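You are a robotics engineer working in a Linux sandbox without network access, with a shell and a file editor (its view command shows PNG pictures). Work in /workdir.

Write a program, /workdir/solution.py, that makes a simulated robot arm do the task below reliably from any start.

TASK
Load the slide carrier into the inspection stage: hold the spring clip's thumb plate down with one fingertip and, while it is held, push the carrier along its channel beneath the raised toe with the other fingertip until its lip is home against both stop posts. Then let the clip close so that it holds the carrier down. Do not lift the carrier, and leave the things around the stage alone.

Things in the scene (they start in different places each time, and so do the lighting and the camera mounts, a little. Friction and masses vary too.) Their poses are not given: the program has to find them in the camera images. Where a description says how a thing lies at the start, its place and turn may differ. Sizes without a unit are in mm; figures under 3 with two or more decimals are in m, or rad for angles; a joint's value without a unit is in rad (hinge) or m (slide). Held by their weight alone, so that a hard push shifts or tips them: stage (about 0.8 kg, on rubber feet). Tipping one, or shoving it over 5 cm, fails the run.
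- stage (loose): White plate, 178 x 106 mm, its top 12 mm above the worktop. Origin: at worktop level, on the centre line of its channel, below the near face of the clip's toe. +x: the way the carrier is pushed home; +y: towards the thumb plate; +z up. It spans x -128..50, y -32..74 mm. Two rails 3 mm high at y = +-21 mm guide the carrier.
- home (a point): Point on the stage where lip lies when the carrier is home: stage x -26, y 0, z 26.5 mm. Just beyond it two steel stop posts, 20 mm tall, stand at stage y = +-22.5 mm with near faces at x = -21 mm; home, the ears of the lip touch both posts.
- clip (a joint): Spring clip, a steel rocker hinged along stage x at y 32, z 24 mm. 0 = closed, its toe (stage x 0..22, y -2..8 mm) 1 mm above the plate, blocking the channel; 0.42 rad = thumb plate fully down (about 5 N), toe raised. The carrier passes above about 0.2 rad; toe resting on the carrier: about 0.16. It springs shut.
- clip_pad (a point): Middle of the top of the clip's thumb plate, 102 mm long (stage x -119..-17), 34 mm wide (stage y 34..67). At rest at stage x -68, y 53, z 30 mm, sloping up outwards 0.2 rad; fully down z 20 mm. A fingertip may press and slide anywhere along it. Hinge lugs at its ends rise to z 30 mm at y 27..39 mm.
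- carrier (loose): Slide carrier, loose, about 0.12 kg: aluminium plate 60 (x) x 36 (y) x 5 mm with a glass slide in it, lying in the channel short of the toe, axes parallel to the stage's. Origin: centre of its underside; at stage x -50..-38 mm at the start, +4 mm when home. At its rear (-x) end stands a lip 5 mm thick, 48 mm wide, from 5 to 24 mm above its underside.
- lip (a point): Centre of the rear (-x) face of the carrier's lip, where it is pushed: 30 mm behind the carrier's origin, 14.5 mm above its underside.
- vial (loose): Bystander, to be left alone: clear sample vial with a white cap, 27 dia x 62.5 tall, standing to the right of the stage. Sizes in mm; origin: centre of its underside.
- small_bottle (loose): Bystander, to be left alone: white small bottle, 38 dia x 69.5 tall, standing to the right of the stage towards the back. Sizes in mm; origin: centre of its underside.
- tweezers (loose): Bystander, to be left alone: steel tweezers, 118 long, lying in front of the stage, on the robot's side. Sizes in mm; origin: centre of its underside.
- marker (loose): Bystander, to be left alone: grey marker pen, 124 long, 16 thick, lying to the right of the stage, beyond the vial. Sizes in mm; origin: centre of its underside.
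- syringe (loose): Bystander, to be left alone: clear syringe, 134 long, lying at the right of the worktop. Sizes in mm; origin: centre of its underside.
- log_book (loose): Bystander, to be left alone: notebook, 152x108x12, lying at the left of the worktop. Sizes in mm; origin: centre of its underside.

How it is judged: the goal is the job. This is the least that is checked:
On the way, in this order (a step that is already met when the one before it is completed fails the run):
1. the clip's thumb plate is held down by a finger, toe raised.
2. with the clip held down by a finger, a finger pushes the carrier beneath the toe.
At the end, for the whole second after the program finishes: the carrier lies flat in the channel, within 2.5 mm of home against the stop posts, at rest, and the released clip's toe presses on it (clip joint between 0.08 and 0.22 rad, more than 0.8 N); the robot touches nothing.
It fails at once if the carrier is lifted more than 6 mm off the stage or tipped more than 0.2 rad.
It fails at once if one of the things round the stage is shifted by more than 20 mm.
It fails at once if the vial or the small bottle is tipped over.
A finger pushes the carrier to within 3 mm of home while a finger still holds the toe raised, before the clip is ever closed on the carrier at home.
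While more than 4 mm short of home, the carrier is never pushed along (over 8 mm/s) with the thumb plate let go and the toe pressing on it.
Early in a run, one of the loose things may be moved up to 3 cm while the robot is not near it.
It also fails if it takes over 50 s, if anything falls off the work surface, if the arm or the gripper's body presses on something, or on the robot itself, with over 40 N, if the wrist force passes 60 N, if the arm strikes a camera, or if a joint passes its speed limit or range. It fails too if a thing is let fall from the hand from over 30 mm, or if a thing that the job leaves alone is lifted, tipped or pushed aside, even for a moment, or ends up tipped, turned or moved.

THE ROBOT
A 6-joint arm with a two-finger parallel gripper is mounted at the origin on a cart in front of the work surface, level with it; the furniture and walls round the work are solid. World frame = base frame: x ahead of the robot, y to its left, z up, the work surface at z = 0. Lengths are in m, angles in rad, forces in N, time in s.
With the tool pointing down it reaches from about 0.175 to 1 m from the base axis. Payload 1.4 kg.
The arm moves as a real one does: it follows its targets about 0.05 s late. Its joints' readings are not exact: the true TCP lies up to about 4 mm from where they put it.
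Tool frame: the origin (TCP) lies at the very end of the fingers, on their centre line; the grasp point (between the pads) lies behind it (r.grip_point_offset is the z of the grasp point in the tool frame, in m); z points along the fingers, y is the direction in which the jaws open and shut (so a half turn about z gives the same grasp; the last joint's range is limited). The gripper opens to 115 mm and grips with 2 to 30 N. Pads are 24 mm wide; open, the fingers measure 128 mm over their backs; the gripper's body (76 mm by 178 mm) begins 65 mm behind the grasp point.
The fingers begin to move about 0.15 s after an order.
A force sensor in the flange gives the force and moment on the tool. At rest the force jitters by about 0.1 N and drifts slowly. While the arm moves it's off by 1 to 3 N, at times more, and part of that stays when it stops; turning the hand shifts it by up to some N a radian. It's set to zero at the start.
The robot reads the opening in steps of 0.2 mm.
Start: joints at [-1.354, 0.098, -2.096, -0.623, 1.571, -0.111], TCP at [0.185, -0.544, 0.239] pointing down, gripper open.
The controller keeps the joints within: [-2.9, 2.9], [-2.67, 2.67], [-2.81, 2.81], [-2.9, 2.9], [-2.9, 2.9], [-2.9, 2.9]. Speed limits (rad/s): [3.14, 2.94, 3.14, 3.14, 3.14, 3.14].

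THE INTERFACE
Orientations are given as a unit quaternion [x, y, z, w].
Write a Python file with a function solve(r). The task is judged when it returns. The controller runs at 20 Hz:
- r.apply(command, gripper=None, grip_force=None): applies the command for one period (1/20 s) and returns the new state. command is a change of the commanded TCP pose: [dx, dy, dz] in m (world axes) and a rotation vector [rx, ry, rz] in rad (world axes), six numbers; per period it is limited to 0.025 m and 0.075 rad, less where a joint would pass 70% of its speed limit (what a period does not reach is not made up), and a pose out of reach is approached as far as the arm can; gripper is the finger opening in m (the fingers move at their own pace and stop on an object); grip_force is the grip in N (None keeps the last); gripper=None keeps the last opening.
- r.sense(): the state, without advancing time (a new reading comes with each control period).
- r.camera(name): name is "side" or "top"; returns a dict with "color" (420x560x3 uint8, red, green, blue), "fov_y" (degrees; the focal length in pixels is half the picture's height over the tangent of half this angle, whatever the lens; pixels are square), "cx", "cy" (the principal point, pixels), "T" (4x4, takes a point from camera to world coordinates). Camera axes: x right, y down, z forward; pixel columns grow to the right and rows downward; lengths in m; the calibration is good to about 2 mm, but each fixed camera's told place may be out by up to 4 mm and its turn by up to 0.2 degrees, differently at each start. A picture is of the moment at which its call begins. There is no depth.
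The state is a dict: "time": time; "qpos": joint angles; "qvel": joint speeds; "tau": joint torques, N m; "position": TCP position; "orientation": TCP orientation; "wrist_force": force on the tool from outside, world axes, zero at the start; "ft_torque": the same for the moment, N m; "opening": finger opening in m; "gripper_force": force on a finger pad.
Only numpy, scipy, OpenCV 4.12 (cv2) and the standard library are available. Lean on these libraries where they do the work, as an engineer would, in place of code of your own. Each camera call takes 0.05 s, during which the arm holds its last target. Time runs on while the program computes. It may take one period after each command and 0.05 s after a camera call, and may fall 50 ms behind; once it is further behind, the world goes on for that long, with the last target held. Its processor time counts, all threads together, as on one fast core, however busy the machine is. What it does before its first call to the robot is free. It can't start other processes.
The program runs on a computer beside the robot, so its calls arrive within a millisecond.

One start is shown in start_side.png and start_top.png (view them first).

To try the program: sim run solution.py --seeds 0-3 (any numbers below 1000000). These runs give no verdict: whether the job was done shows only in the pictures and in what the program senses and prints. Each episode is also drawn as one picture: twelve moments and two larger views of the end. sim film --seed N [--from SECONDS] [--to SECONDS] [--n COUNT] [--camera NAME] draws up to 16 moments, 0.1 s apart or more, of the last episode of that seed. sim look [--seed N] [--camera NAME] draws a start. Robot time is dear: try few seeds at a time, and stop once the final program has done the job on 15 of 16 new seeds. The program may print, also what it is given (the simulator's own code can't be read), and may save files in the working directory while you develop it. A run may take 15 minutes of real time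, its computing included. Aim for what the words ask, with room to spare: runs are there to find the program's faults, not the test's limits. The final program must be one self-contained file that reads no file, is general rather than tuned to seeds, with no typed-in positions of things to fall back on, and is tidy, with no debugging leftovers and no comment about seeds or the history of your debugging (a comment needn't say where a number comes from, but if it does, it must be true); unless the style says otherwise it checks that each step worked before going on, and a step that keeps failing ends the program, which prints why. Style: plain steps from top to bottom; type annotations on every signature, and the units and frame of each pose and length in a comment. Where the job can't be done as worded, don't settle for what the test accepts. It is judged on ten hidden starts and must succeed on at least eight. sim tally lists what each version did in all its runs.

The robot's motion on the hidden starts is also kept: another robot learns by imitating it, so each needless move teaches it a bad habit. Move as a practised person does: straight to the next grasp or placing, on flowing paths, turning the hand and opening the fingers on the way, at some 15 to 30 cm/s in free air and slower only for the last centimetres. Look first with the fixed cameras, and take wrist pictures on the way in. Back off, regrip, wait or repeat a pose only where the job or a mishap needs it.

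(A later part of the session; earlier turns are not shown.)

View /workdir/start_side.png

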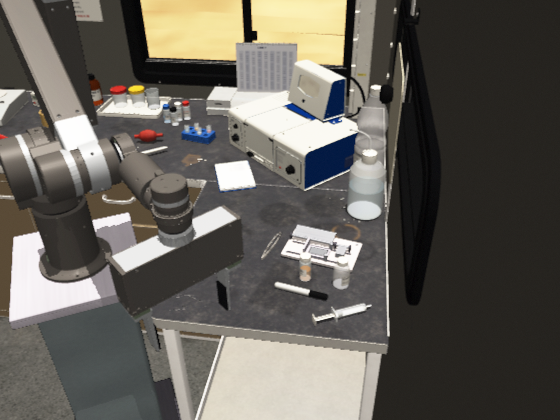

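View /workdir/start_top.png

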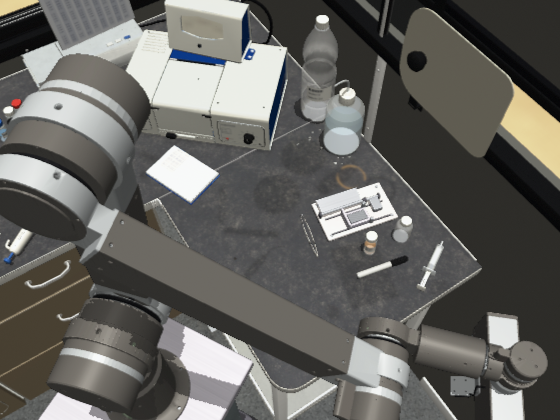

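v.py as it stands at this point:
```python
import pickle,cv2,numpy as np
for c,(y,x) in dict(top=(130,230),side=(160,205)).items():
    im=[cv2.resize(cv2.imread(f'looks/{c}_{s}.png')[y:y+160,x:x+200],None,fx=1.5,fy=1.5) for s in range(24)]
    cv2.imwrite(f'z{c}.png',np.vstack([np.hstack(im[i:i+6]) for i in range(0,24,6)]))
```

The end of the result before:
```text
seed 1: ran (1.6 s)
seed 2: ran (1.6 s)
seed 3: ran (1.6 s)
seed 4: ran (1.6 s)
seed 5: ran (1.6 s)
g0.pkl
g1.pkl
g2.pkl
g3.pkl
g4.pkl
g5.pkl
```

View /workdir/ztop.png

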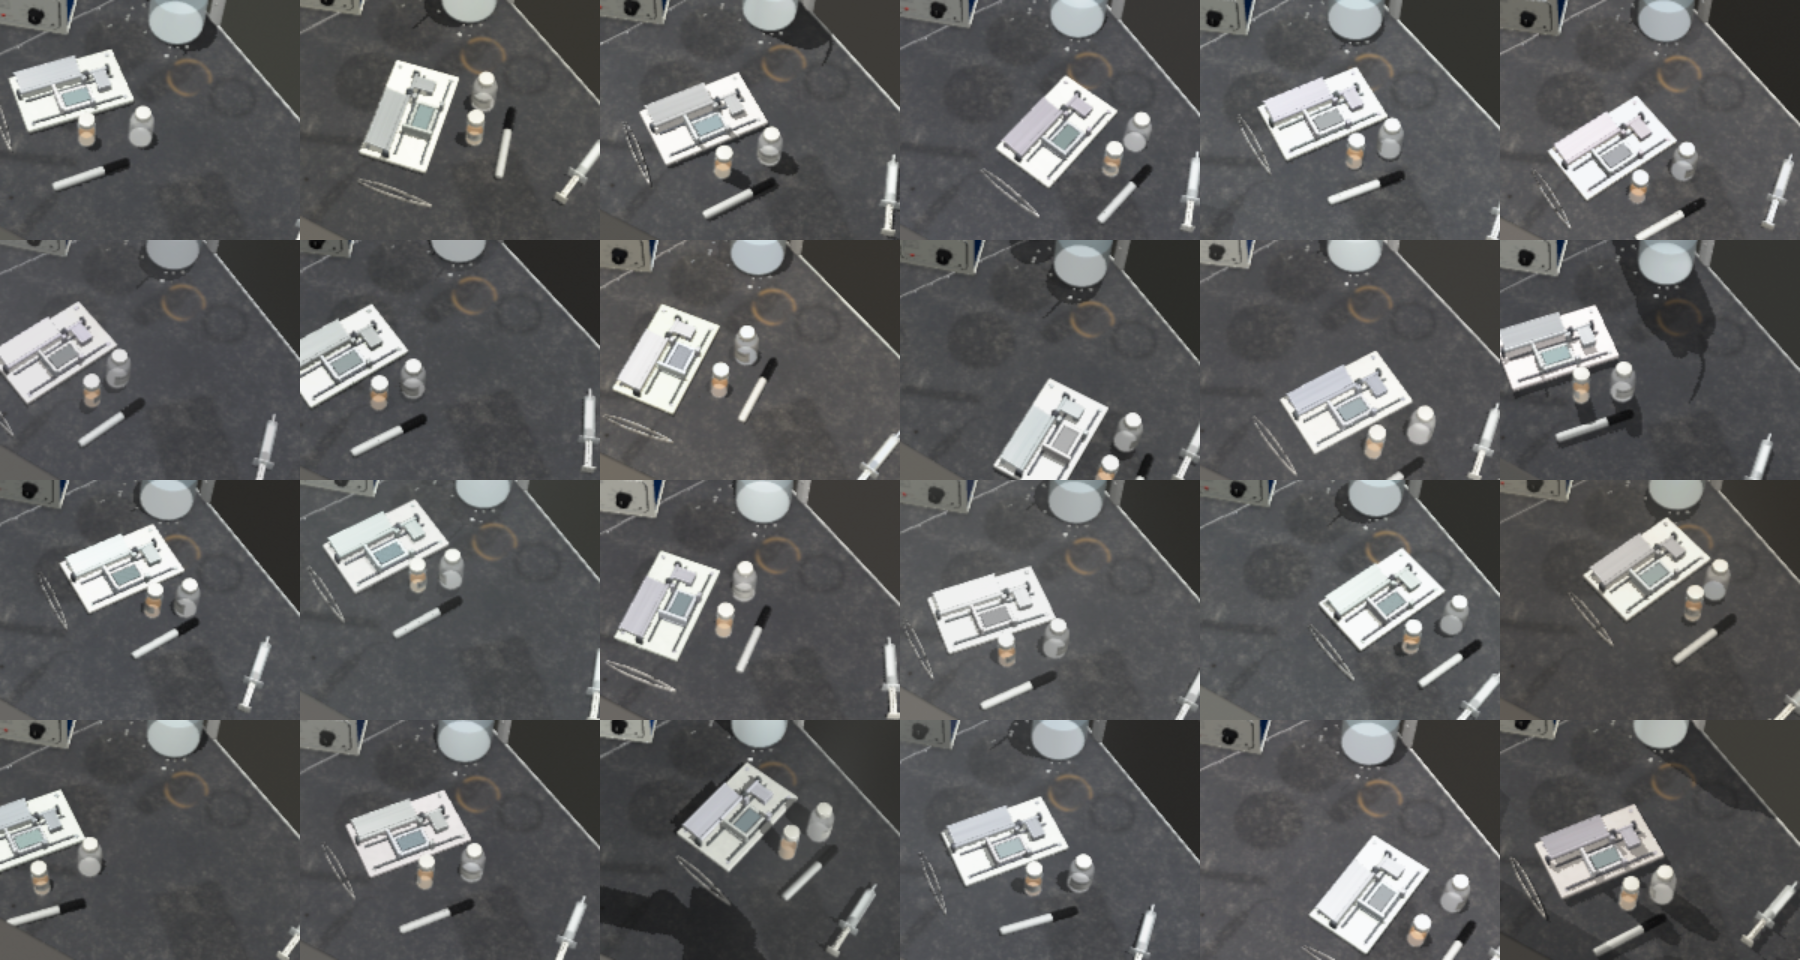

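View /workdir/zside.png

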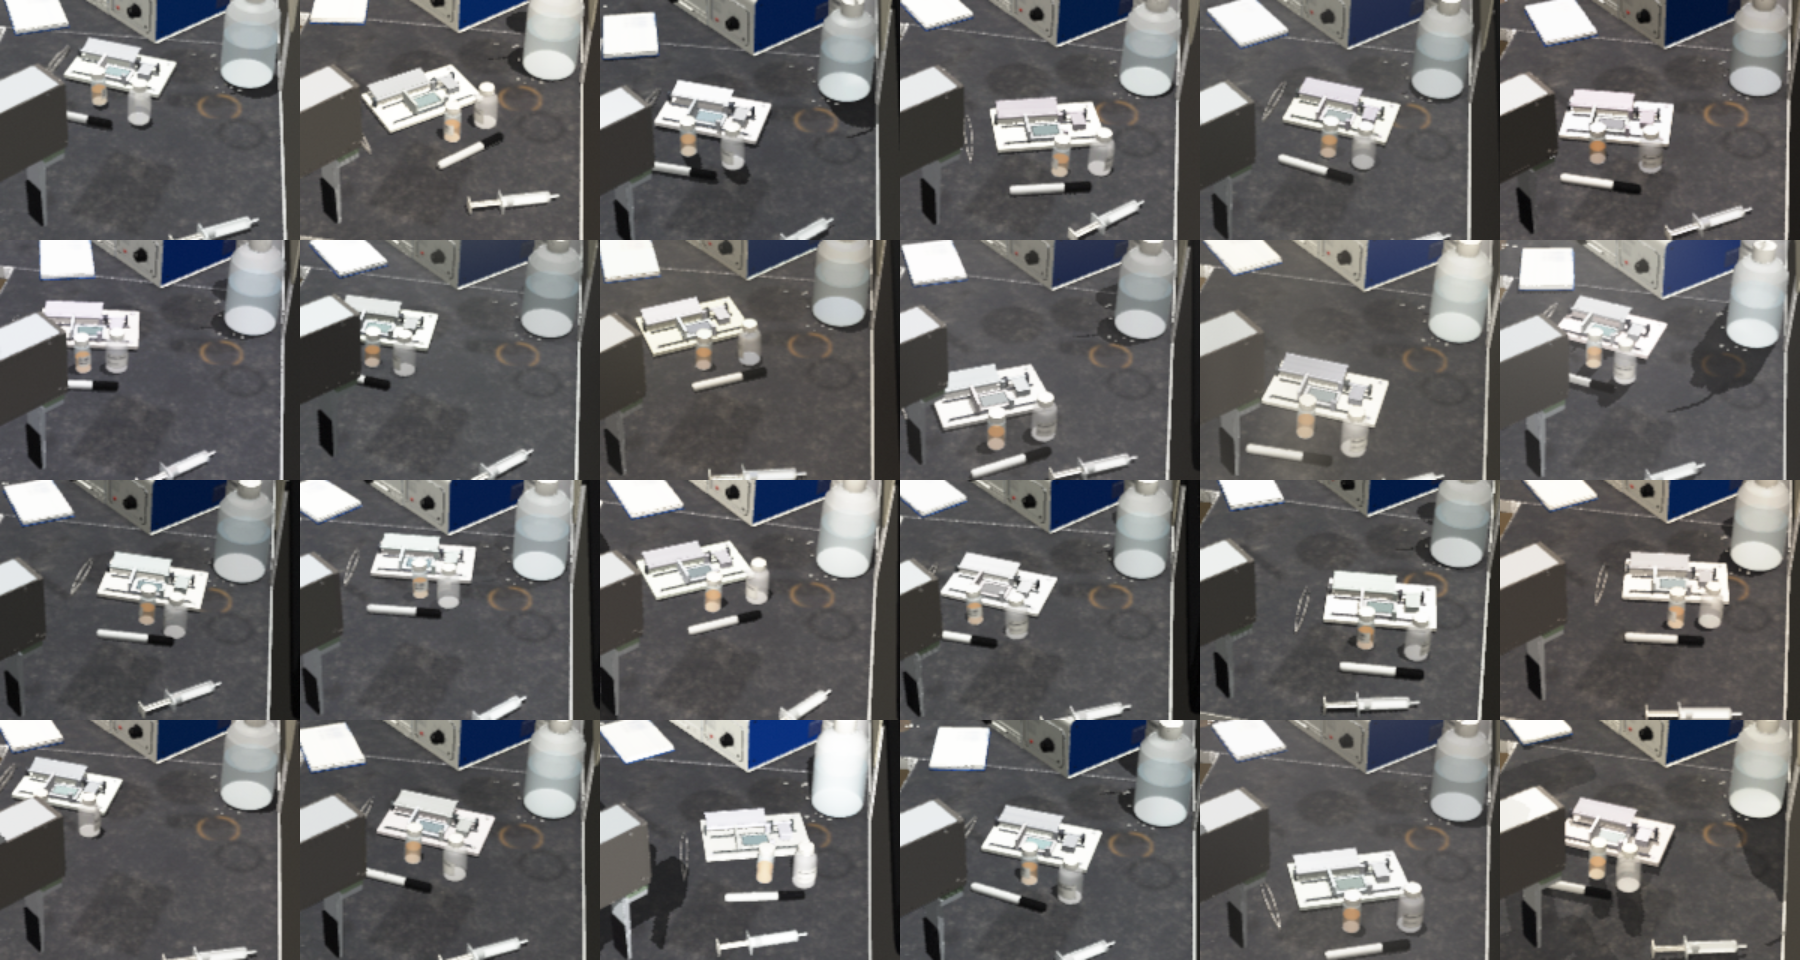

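```bash
cd /workdir; cat > v.py <<'E'
import pickle,cv2,numpy as np
d=pickle.load(open('data/g3.pkl','rb'))
a=d['side'][0]['color'][210:280,250:360];b=d['top'][0]['color'][172:262,280:390]
cv2.imwrite('z.png',np.vstack([cv2.resize(x[...,::-1],None,fx=9,fy=9,interpolation=cv2.INTER_CUBIC) for x in (a,b)]))
cv2.imwrite('z2.png',cv2.resize(cv2.imread('looks/side_20.png')[170:370,70:290],None,fx=5,fy=5,interpolation=cv2.INTER_CUBIC))
for i in range(6):
    d=pickle.load(open(f'data/g{i}.pkl','rb'));print(d['top'][0]['T'][:3,3],d['side'][0]['T'][:3,3],d['top'][0]['fov_y'],d['s']['position'])
E
python3 v.py
```

View /workdir/z.png

View /workdir/z2.png

```text
[-0.10711212 -0.37387866  1.1694242 ] [ 0.11775697 -1.07851148  0.80732412] 40.38672499683121 [ 0.184954   -0.54361386  0.23729576]
[-0.10486234 -0.38532423  1.16652844] [ 0.13528348 -1.07331197  0.83028633] 40.38672499683121 [ 0.18495277 -0.54361587  0.23730141]
[-0.10486067 -0.39244296  1.18850173] [ 0.11741561 -1.08294649  0.82136689] 40.38672499683121 [ 0.18495351 -0.54361303  0.23729308]
[-0.10308241 -0.38682713  1.16400031] [ 0.12439302 -1.07135297  0.8307926 ] 40.38672499683121 [ 0.18495139 -0.54361538  0.23729639]
[-0.1203437  -0.39189233  1.19316291] [ 0.13980924 -1.07959672  0.82501967] 40.38672499683121 [ 0.18495253 -0.54361579  0.23729841]
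[-0.12929161 -0.38628023  1.19342088] [ 0.14733962 -1.08330992  0.81505679] 40.38672499683121 [ 0.18495397 -0.5436167   0.23730104]
```

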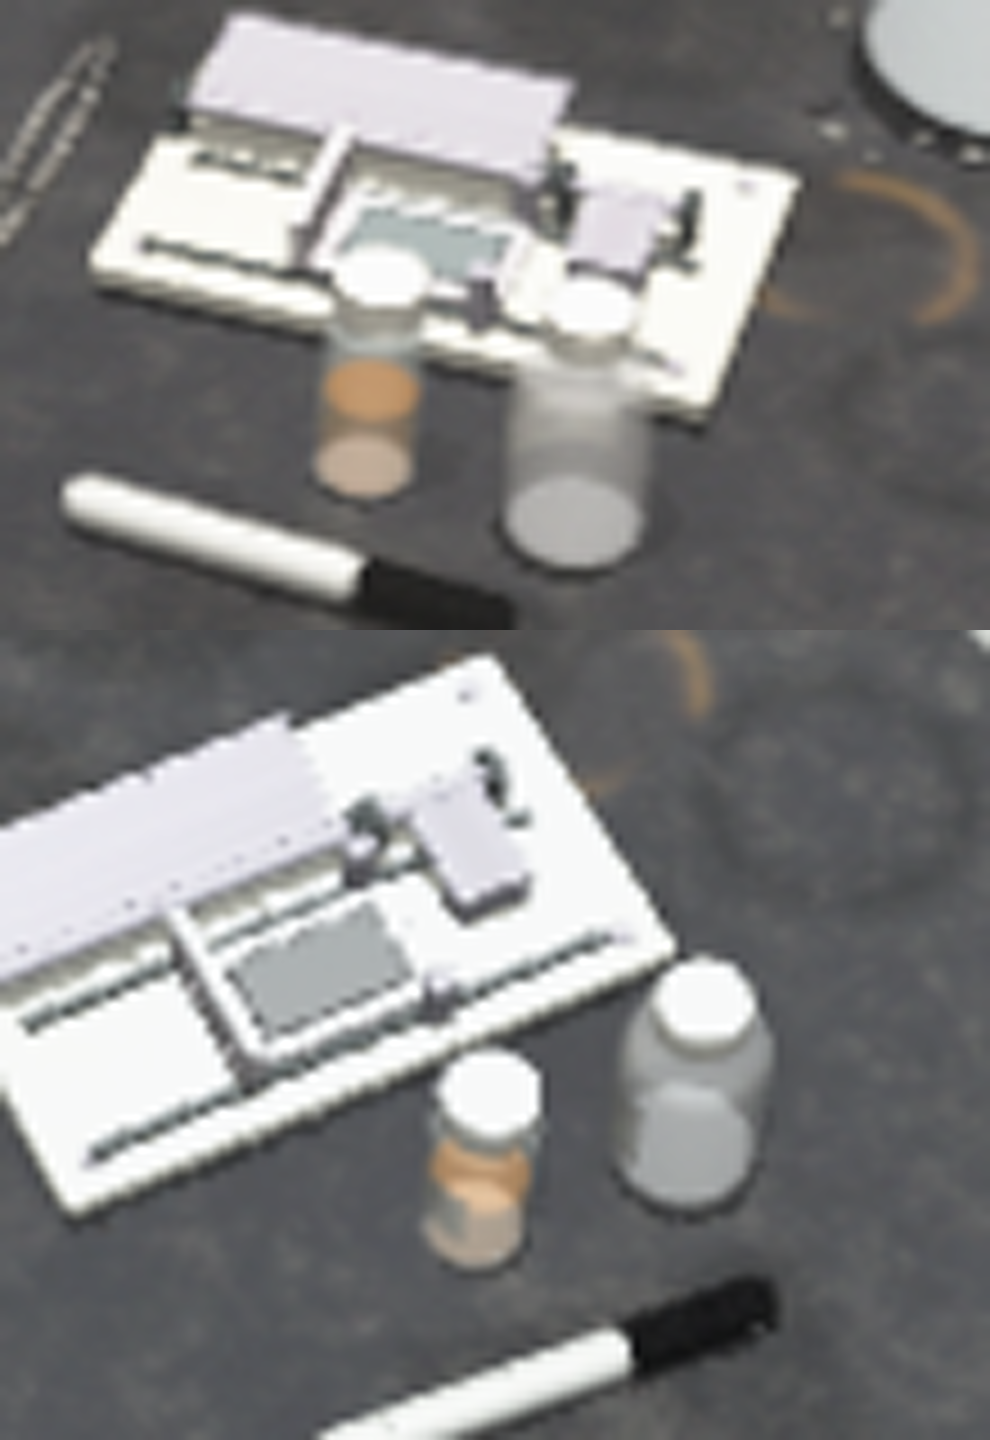

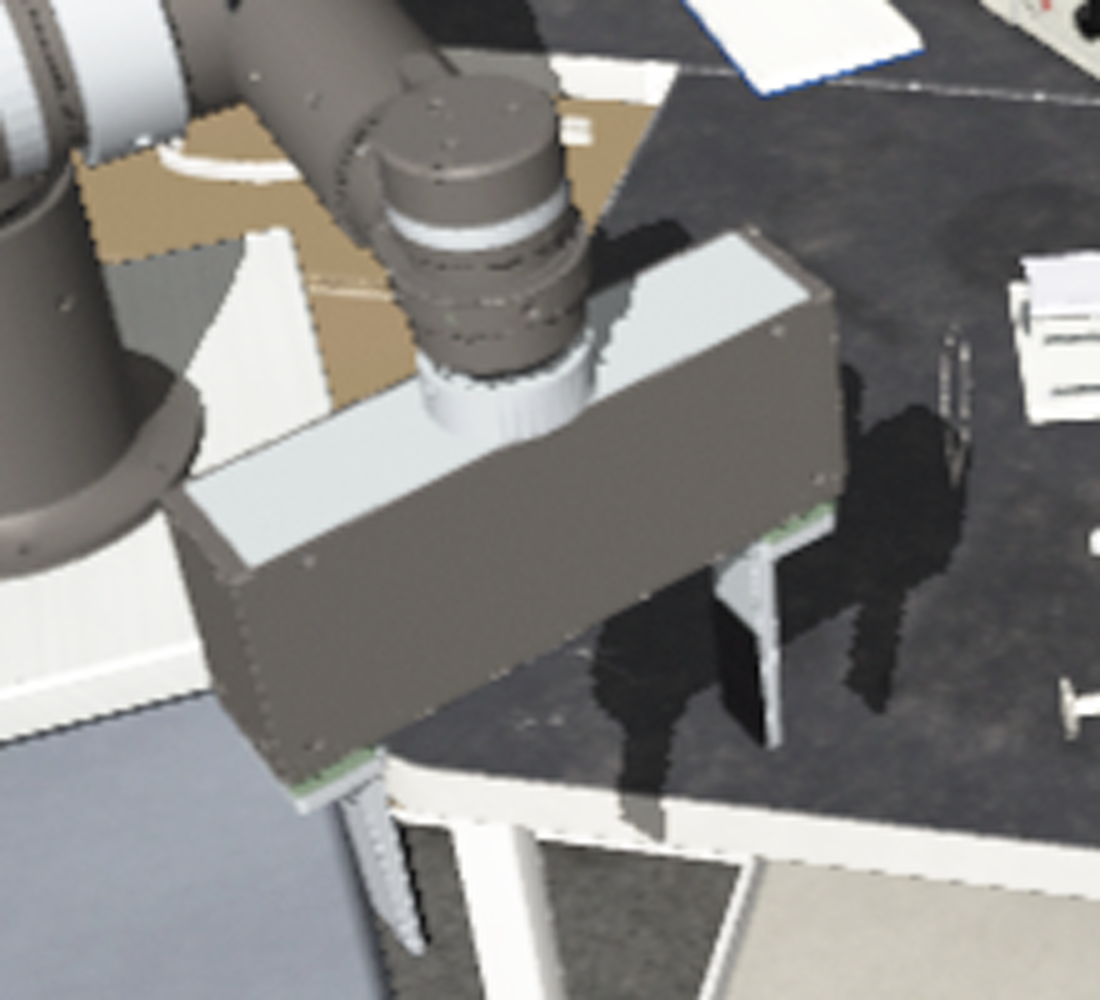

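```bash
cd /workdir; cat > vision.py <<'E'
"""Load the slide carrier into the inspection stage.

One fingertip holds the clip's thumb plate down and slides along it while the other pushes
the carrier home. The cameras find the stage; the wrist force finds the two hard stops.

Frames: "world" is the robot's base frame. "stage" has x along the channel, y towards the
thumb plate and z up from the worktop. "tool" has its origin at the TCP, z along the fingers.
Units are m, rad, N and s unless a comment says otherwise.
"""
from dataclasses import dataclass
from itertools import product
from typing import Any

import cv2
import numpy as np
from scipy.spatial.transform import Rotation

cv2.setNumThreads(1)

MM = 0.001
PLATE_TOP = 0.012  # m, stage z
PLATE_CENTRE = np.array([-0.039, 0.021])  # m, stage x, y
PLATE_SIZE = np.array([0.178, 0.106])  # m, along stage x, y
FINGER_WIDTH=0.024
FINGER_THICKNESS=0.0065

SUBPIXELS = 3  # samples along the side of a pixel when the model is drawn
# The corners of a box's top and four sides, counter-clockwise as seen from outside.
FACES = np.array([[1, 5, 7, 3], [0, 1, 3, 2], [4, 6, 7, 5], [0, 4, 5, 1], [2, 3, 7, 6]])


class StepFailed(Exception):
    """A step did not work; the message says why."""


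@dataclass
class Stage:
    xy: np.ndarray  # m, world x, y of the stage's origin
    yaw: float  # rad, about world z
    carrier: float  # m, stage x of the carrier's origin

    @property
    def axes(self) -> np.ndarray:
        """The stage's axes in the world, as columns."""
        return Rotation.from_euler("z", self.yaw).as_matrix()

    def to_world(self, points: np.ndarray) -> np.ndarray:
        """Points (m, stage) as points (m, world)."""
        return points @ self.axes.T + np.append(self.xy, 0.0)

    def from_world(self, points: np.ndarray) -> np.ndarray:
        """Points (m, world) as points (m, stage)."""
        return (points - np.append(self.xy, 0.0)) @ self.axes

    def moved(self, step: np.ndarray) -> "Stage":
        """This stage changed by [world x, world y (m), yaw (rad), carrier's stage x (m)]."""
        return Stage(self.xy + step[:2], self.yaw + step[2], self.carrier + step[3])


# ---------------------------------------------------------------- seeing

def box(x0: float, x1: float, y0: float, y1: float, z0: float, z1: float) -> np.ndarray:
    """The eight corners (m) of the box with these bounds (mm), in the frame of the bounds."""
    return np.array(list(product((x0, x1), (y0, y1), (z0, z1)))) * MM


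def on_hinge(corners: np.ndarray, slope: float) -> np.ndarray:
    """Corners (m, from the clip's hinge) turned about it by slope (rad), in m, stage frame."""
    return Rotation.from_euler("x", slope).apply(corners) + [0.0, 0.032, 0.024]


# The stage's looks: (corners, whether they move with the carrier), in the order of drawing.
# Bounds are in mm, stage frame, with the carrier's origin at x = 0.
PARTS = [
    (box(-128, 50, -32, 74, 2, 12), False),  # plate
    (box(-112, 38, 19, 23, 12, 15), False),  # rails
    (box(-112, 38, -23, -19, 12, 15), False),
    (box(-119, -17, 30, 60, 12, 12), False),  # shadow beneath the thumb plate
    (box(-30, 30, -18, 18, 12, 17), True),  # carrier
    (box(-21, 21, -12, 12, 17, 17), True),  # glass slide
    (box(25, 30, 27, 39, 12, 30), False),  # far hinge lug
    (box(0, 22, -2, 8, 13, 22), False),  # toe
    (box(0, 22, -2, 32, 22, 25), False),  # toe's arm
    (box(-15, -10, 27, 39, 12, 30), False),  # middle hinge lug
    (on_hinge(box(-119, -17, -2, 36, -1.5, 1.5), 0.2), False),  # thumb plate
    (box(-126, -121, 27, 39, 12, 30), False),  # near hinge lug
    (box(-21, -15, 19.5, 25.5, 12, 32), False),  # stop posts
    (box(-21, -15, -25.5, -19.5, 12, 32), False),
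    (box(-30, -25, -24, 24, 17, 36), True),  # lip
]
CORNERS = np.array([corners for corners, _ in PARTS])
ON_CARRIER = np.array([moves for _, moves in PARTS])
LABELS = 1 + len(PARTS) * len(FACES)  # the worktop, then every face


def project(view: dict, points: np.ndarray) -> np.ndarray:
    """Points (m, world) as (column, row) in a camera's picture."""
    focal = view["color"].shape[0] / 2 / np.tan(np.radians(view["fov_y"]) / 2)
    local = (points - view["T"][:3, 3]) @ view["T"][:3, :3]
    return focal * local[..., :2] / local[..., 2:] + [view["cx"], view["cy"]]


def grey(view: dict) -> np.ndarray:
    return cv2.cvtColor(view["color"], cv2.COLOR_RGB2GRAY).astype(np.float32)


def search_stage(view: dict) -> Stage:
    """Rough pose: the best bright rectangle of the plate's size with dark worktop all round.

    Of the rectangle's two directions, the channel is taken to run away from the robot.
    """
    cell = 0.005  # m, grid of the plan view, which covers the arm's reach ahead
    x, y = np.meshgrid(np.arange(0.1, 1.0, cell), np.arange(-0.7, 0.5, cell))  # m, world
    pixels = project(view, np.dstack([x, y, np.full_like(x, PLATE_TOP)])).astype(np.float32)
    plan = cv2.remap(grey(view), pixels, None, cv2.INTER_LINEAR, borderMode=cv2.BORDER_REPLICATE)
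    half = 25  # cells, half the template's side
    offsets = np.dstack(np.meshgrid(*[np.arange(-half, half + 1) * cell] * 2))  # m, world axes
    matches = []
    for yaw in np.radians(np.arange(-90, 90, 5)):
        axes = Rotation.from_euler("z", yaw).as_matrix()[:2, :2]
        outside = (np.abs(offsets @ axes) - PLATE_SIZE / 2).max(axis=2)  # m beyond the edge
        template = np.where(outside < 0, 1.0, np.where(outside < 0.015, -2.0, 0.0))
        scores = cv2.matchTemplate(plan, template.astype(np.float32), cv2.TM_CCOEFF_NORMED)
        _, score, _, (column, row) = cv2.minMaxLoc(scores)
        centre = np.array([x[0, column + half], y[row + half, 0]])
        matches.append((score, Stage(centre - axes @ PLATE_CENTRE, yaw, -0.044)))
    return max(matches, key=lambda match: match[0])


class Patch:
    """The part of a picture round the stage, and the model drawn to match it."""

    def __init__(self, view: dict, stage: Stage, state: dict) -> None:
        self.view = view
        outline = project(view, stage.to_world(CORNERS.reshape(-1, 3))).round().astype(np.int32)
        usable = np.zeros(view["color"].shape[:2], np.uint8)
        cv2.fillConvexPoly(usable, cv2.convexHull(outline), 1)
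        usable = cv2.dilate(usable, np.ones((11, 11), np.uint8))
        left, top, width, height = cv2.boundingRect(usable)
        jaw = state["opening"] / 2 / MM
        # Hidden by the hand's body and fingers (mm, tool frame, with a margin).
        for part in (box(-46, 46, -97, 97, -175, -66), box(-19, 19, jaw - 7, jaw + 16, -80, 7),
                     box(-19, 19, -jaw - 16, -jaw + 7, -80, 7)):
            corners = Rotation.from_quat(state["orientation"]).apply(part) + state["position"]
            cv2.fillConvexPoly(usable, cv2.convexHull(project(view, corners).astype(np.int32)), 0)
        window = np.s_[top:top + height, left:left + width]
        self.origin = np.array([left, top])
        self.size = (width, height)
        self.usable = usable[window] > 0
        self.seen = grey(view)[window][self.usable]

    def labels(self, stage: Stage) -> np.ndarray:
        """Which face of the model each subpixel shows."""
        corners = CORNERS.copy()
        corners[ON_CARRIER, :, 0] += stage.carrier
        pixels = (project(self.view, stage.to_world(corners)) - self.origin + 0.5) * SUBPIXELS - 0.5
        quads = np.round(pixels[:, FACES].reshape(-1, 4, 2) * 16).astype(np.int32)
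        labels = np.zeros((self.size[1] * SUBPIXELS, self.size[0] * SUBPIXELS), np.uint8)
        for label, quad in enumerate(quads, start=1):
            if cv2.contourArea(quad, oriented=True) < 0:  # it faces the camera
                cv2.fillConvexPoly(labels, quad, label, shift=4)
        return labels

    def paint(self, labels: np.ndarray, shades: np.ndarray) -> np.ndarray:
        """The usable pixels' grey values if the faces had these shades."""
        image = cv2.resize(cv2.LUT(labels, shades), self.size, interpolation=cv2.INTER_AREA)
        return cv2.GaussianBlur(image, (3, 3), 0.5)[self.usable]

    def shades(self, labels: np.ndarray) -> np.ndarray:
        """The grey value of each face, read from the picture, so that any lighting will do."""
        shades = np.zeros(256, np.float32)
        spread = np.zeros((*self.usable.shape, 2), np.float32)
        error, weight = self.seen, np.ones_like(self.seen)
        flat = labels.ravel().astype(np.intp)
        for _ in range(3):
            spread[self.usable] = np.column_stack([error * weight, weight])
            fine = cv2.resize(spread, labels.shape[::-1], interpolation=cv2.INTER_NEAREST).reshape(-1, 2)
            shades += np.bincount(flat, fine[:, 0], 256) / (np.bincount(flat, fine[:, 1], 256) + 1e-6)
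            error = self.seen - self.paint(labels, shades)
            weight = self.weight(error)
        return shades

    def weight(self, error: np.ndarray) -> np.ndarray:
        """Near 1 for pixels the model explains, near 0 for others, such as a bottle in front."""
        return 1 / (1 + (error / (0.4 * self.seen.std())) ** 2)


def fit_stage(view: dict, stage: Stage, state: dict) -> tuple[Stage, float]:
    patch = Patch(view, stage, state)
    probes = np.diag([0.0015, 0.0015, 0.02, 0.002])  # m, m, rad, m
    for it in range(12):
        labels = patch.labels(stage)
        shades = patch.shades(labels)
        error = patch.seen - patch.paint(labels, shades)
        slopes = np.column_stack([patch.paint(patch.labels(stage.moved(probe)), shades)
                                  - patch.paint(patch.labels(stage.moved(-probe)), shades)
                                  for probe in probes]) / 2
        root = np.sqrt(patch.weight(error))
        step = np.linalg.lstsq(slopes * root[:, None], error * root, rcond=None)[0]
        stage = stage.moved(step @ probes)
        if np.abs(step).max() < 0.08:
            break
    return stage, float(patch.weight(error).mean()),it
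E
cat > t.py <<'E'
import pickle,time,glob
from vision import *
def show(v,st,s):
    p=Patch(v,st,s);l=p.labels(st);a=np.zeros(p.usable.shape);b=a.copy();a[p.usable]=p.seen;b[p.usable]=p.paint(l,p.shades(l))
    o=np.zeros((90,220));h,w=a.shape;h=min(h,90);w=min(w,110);o[:h,:w]=a[:h,:w];o[:h,110:110+w]=b[:h,:w];return cv2.resize(o,None,fx=4,fy=4,interpolation=cv2.INTER_CUBIC)
if __name__=='__main__':
  rows=[];R={}
  for i in range(6):
    d=pickle.load(open(f'data/g{i}.pkl','rb'));t=time.process_time()
    sc,st=search_stage(d['top'][0]);print(i,sc,st,time.process_time()-t);row=[]
    for c in('top','side'):
        t=time.process_time();st,q,it=fit_stage(d[c][0],st,d['s']);print('  ',c,(st.xy*1e3).round(1),round(np.degrees(st.yaw),2),round(st.carrier*1e3,1),round(q,3),it,round(time.process_time()-t,3))
        row.append(show(d[c][0],st,d['s']))
        x,y=np.meshgrid(np.arange(-140,60,.2),np.arange(90,-50,-.2))
        for z in (15,25):
            px=project(d[c][0],st.to_world(np.dstack([x,y,x*0+z])*MM)).astype(np.float32)
            R.setdefault((c,z),[]).append(cv2.remap(grey(d[c][0]),px,None,cv2.INTER_CUBIC))
    rows.append(np.hstack(row))
  cv2.imwrite('z.png',np.vstack(rows).clip(0,255).astype(np.uint8))
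  def g(k):
    a=cv2.cvtColor(np.median(R[k],0).clip(0,255).astype(np.uint8),cv2.COLOR_GRAY2BGR);a[::50,::3]=(0,0,255);a[::3,::50]=(0,0,255);a[450]=(255,0,0);a[:,700]=(255,0,0);return a
  cv2.imwrite('z2.png',np.vstack([np.hstack([g((c,z)) for z in(15,25)]) for c in('top','side')]))
E
python3 t.py
```

View /workdir/z.png

View /workdir/z2.png

```text
0 0.5798484086990356 Stage(xy=array([0.48931916, 0.29702132]), yaw=np.float64(1.4835298641951802), carrier=-0.044) 0.07825052799999999
   top [489.7 297.5] 83.94 -48.5 0.849 11 0.168
   side [483.3 295.7] 84.07 -51.2 0.852 11 0.024
1 0.6018477082252502 Stage(xy=array([0.49307233, 0.28946559]), yaw=np.float64(1.2217304763960306), carrier=-0.044) 0.016871107000000052
   top [494.4 290.4] 68.15 -61.1 0.846 11 0.039
   side [500.9 288.3] 69.31 -69.0 0.808 11 0.023
2 0.5723648071289062 Stage(xy=array([0.44109132, 0.22794589]), yaw=np.float64(-1.3962634015954636), carrier=-0.044) 0.017019196999999986
   top [440.8 226.6] -78.19 -44.3 0.788 6 0.022
   side [440.5 226.8] -77.97 -43.6 0.806 2 0.007
3 0.5826205611228943 Stage(xy=array([0.46609132, 0.17794589]), yaw=np.float64(-1.3962634015954636), carrier=-0.044) 0.017187786000000038
   top [466.2 176.9] -78.72 -45.8 0.827 7 0.024
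   side [466.4 180.4] -78.96 -47.1 0.839 6 0.016
4 0.5634828805923462 Stage(xy=array([0.47537839, 0.26723591]), yaw=np.float64(1.3089969389957472), carrier=-0.044) 0.01689429699999989
   top [475.4 269.5] 75.87 -57.0 0.838 11 0.039
   side [470.9 268.2] 76.04 -64.8 0.858 11 0.022
5 0.585760235786438 Stage(xy=array([0.459, 0.201]), yaw=np.float64(-1.5707963267948966), carrier=-0.044) 0.017088725999999888
   top [458.9 200.7] -88.48 -44.2 0.83 5 0.019
   side [458.8 201.7] -87.93 -44.9 0.848 5 0.013
```

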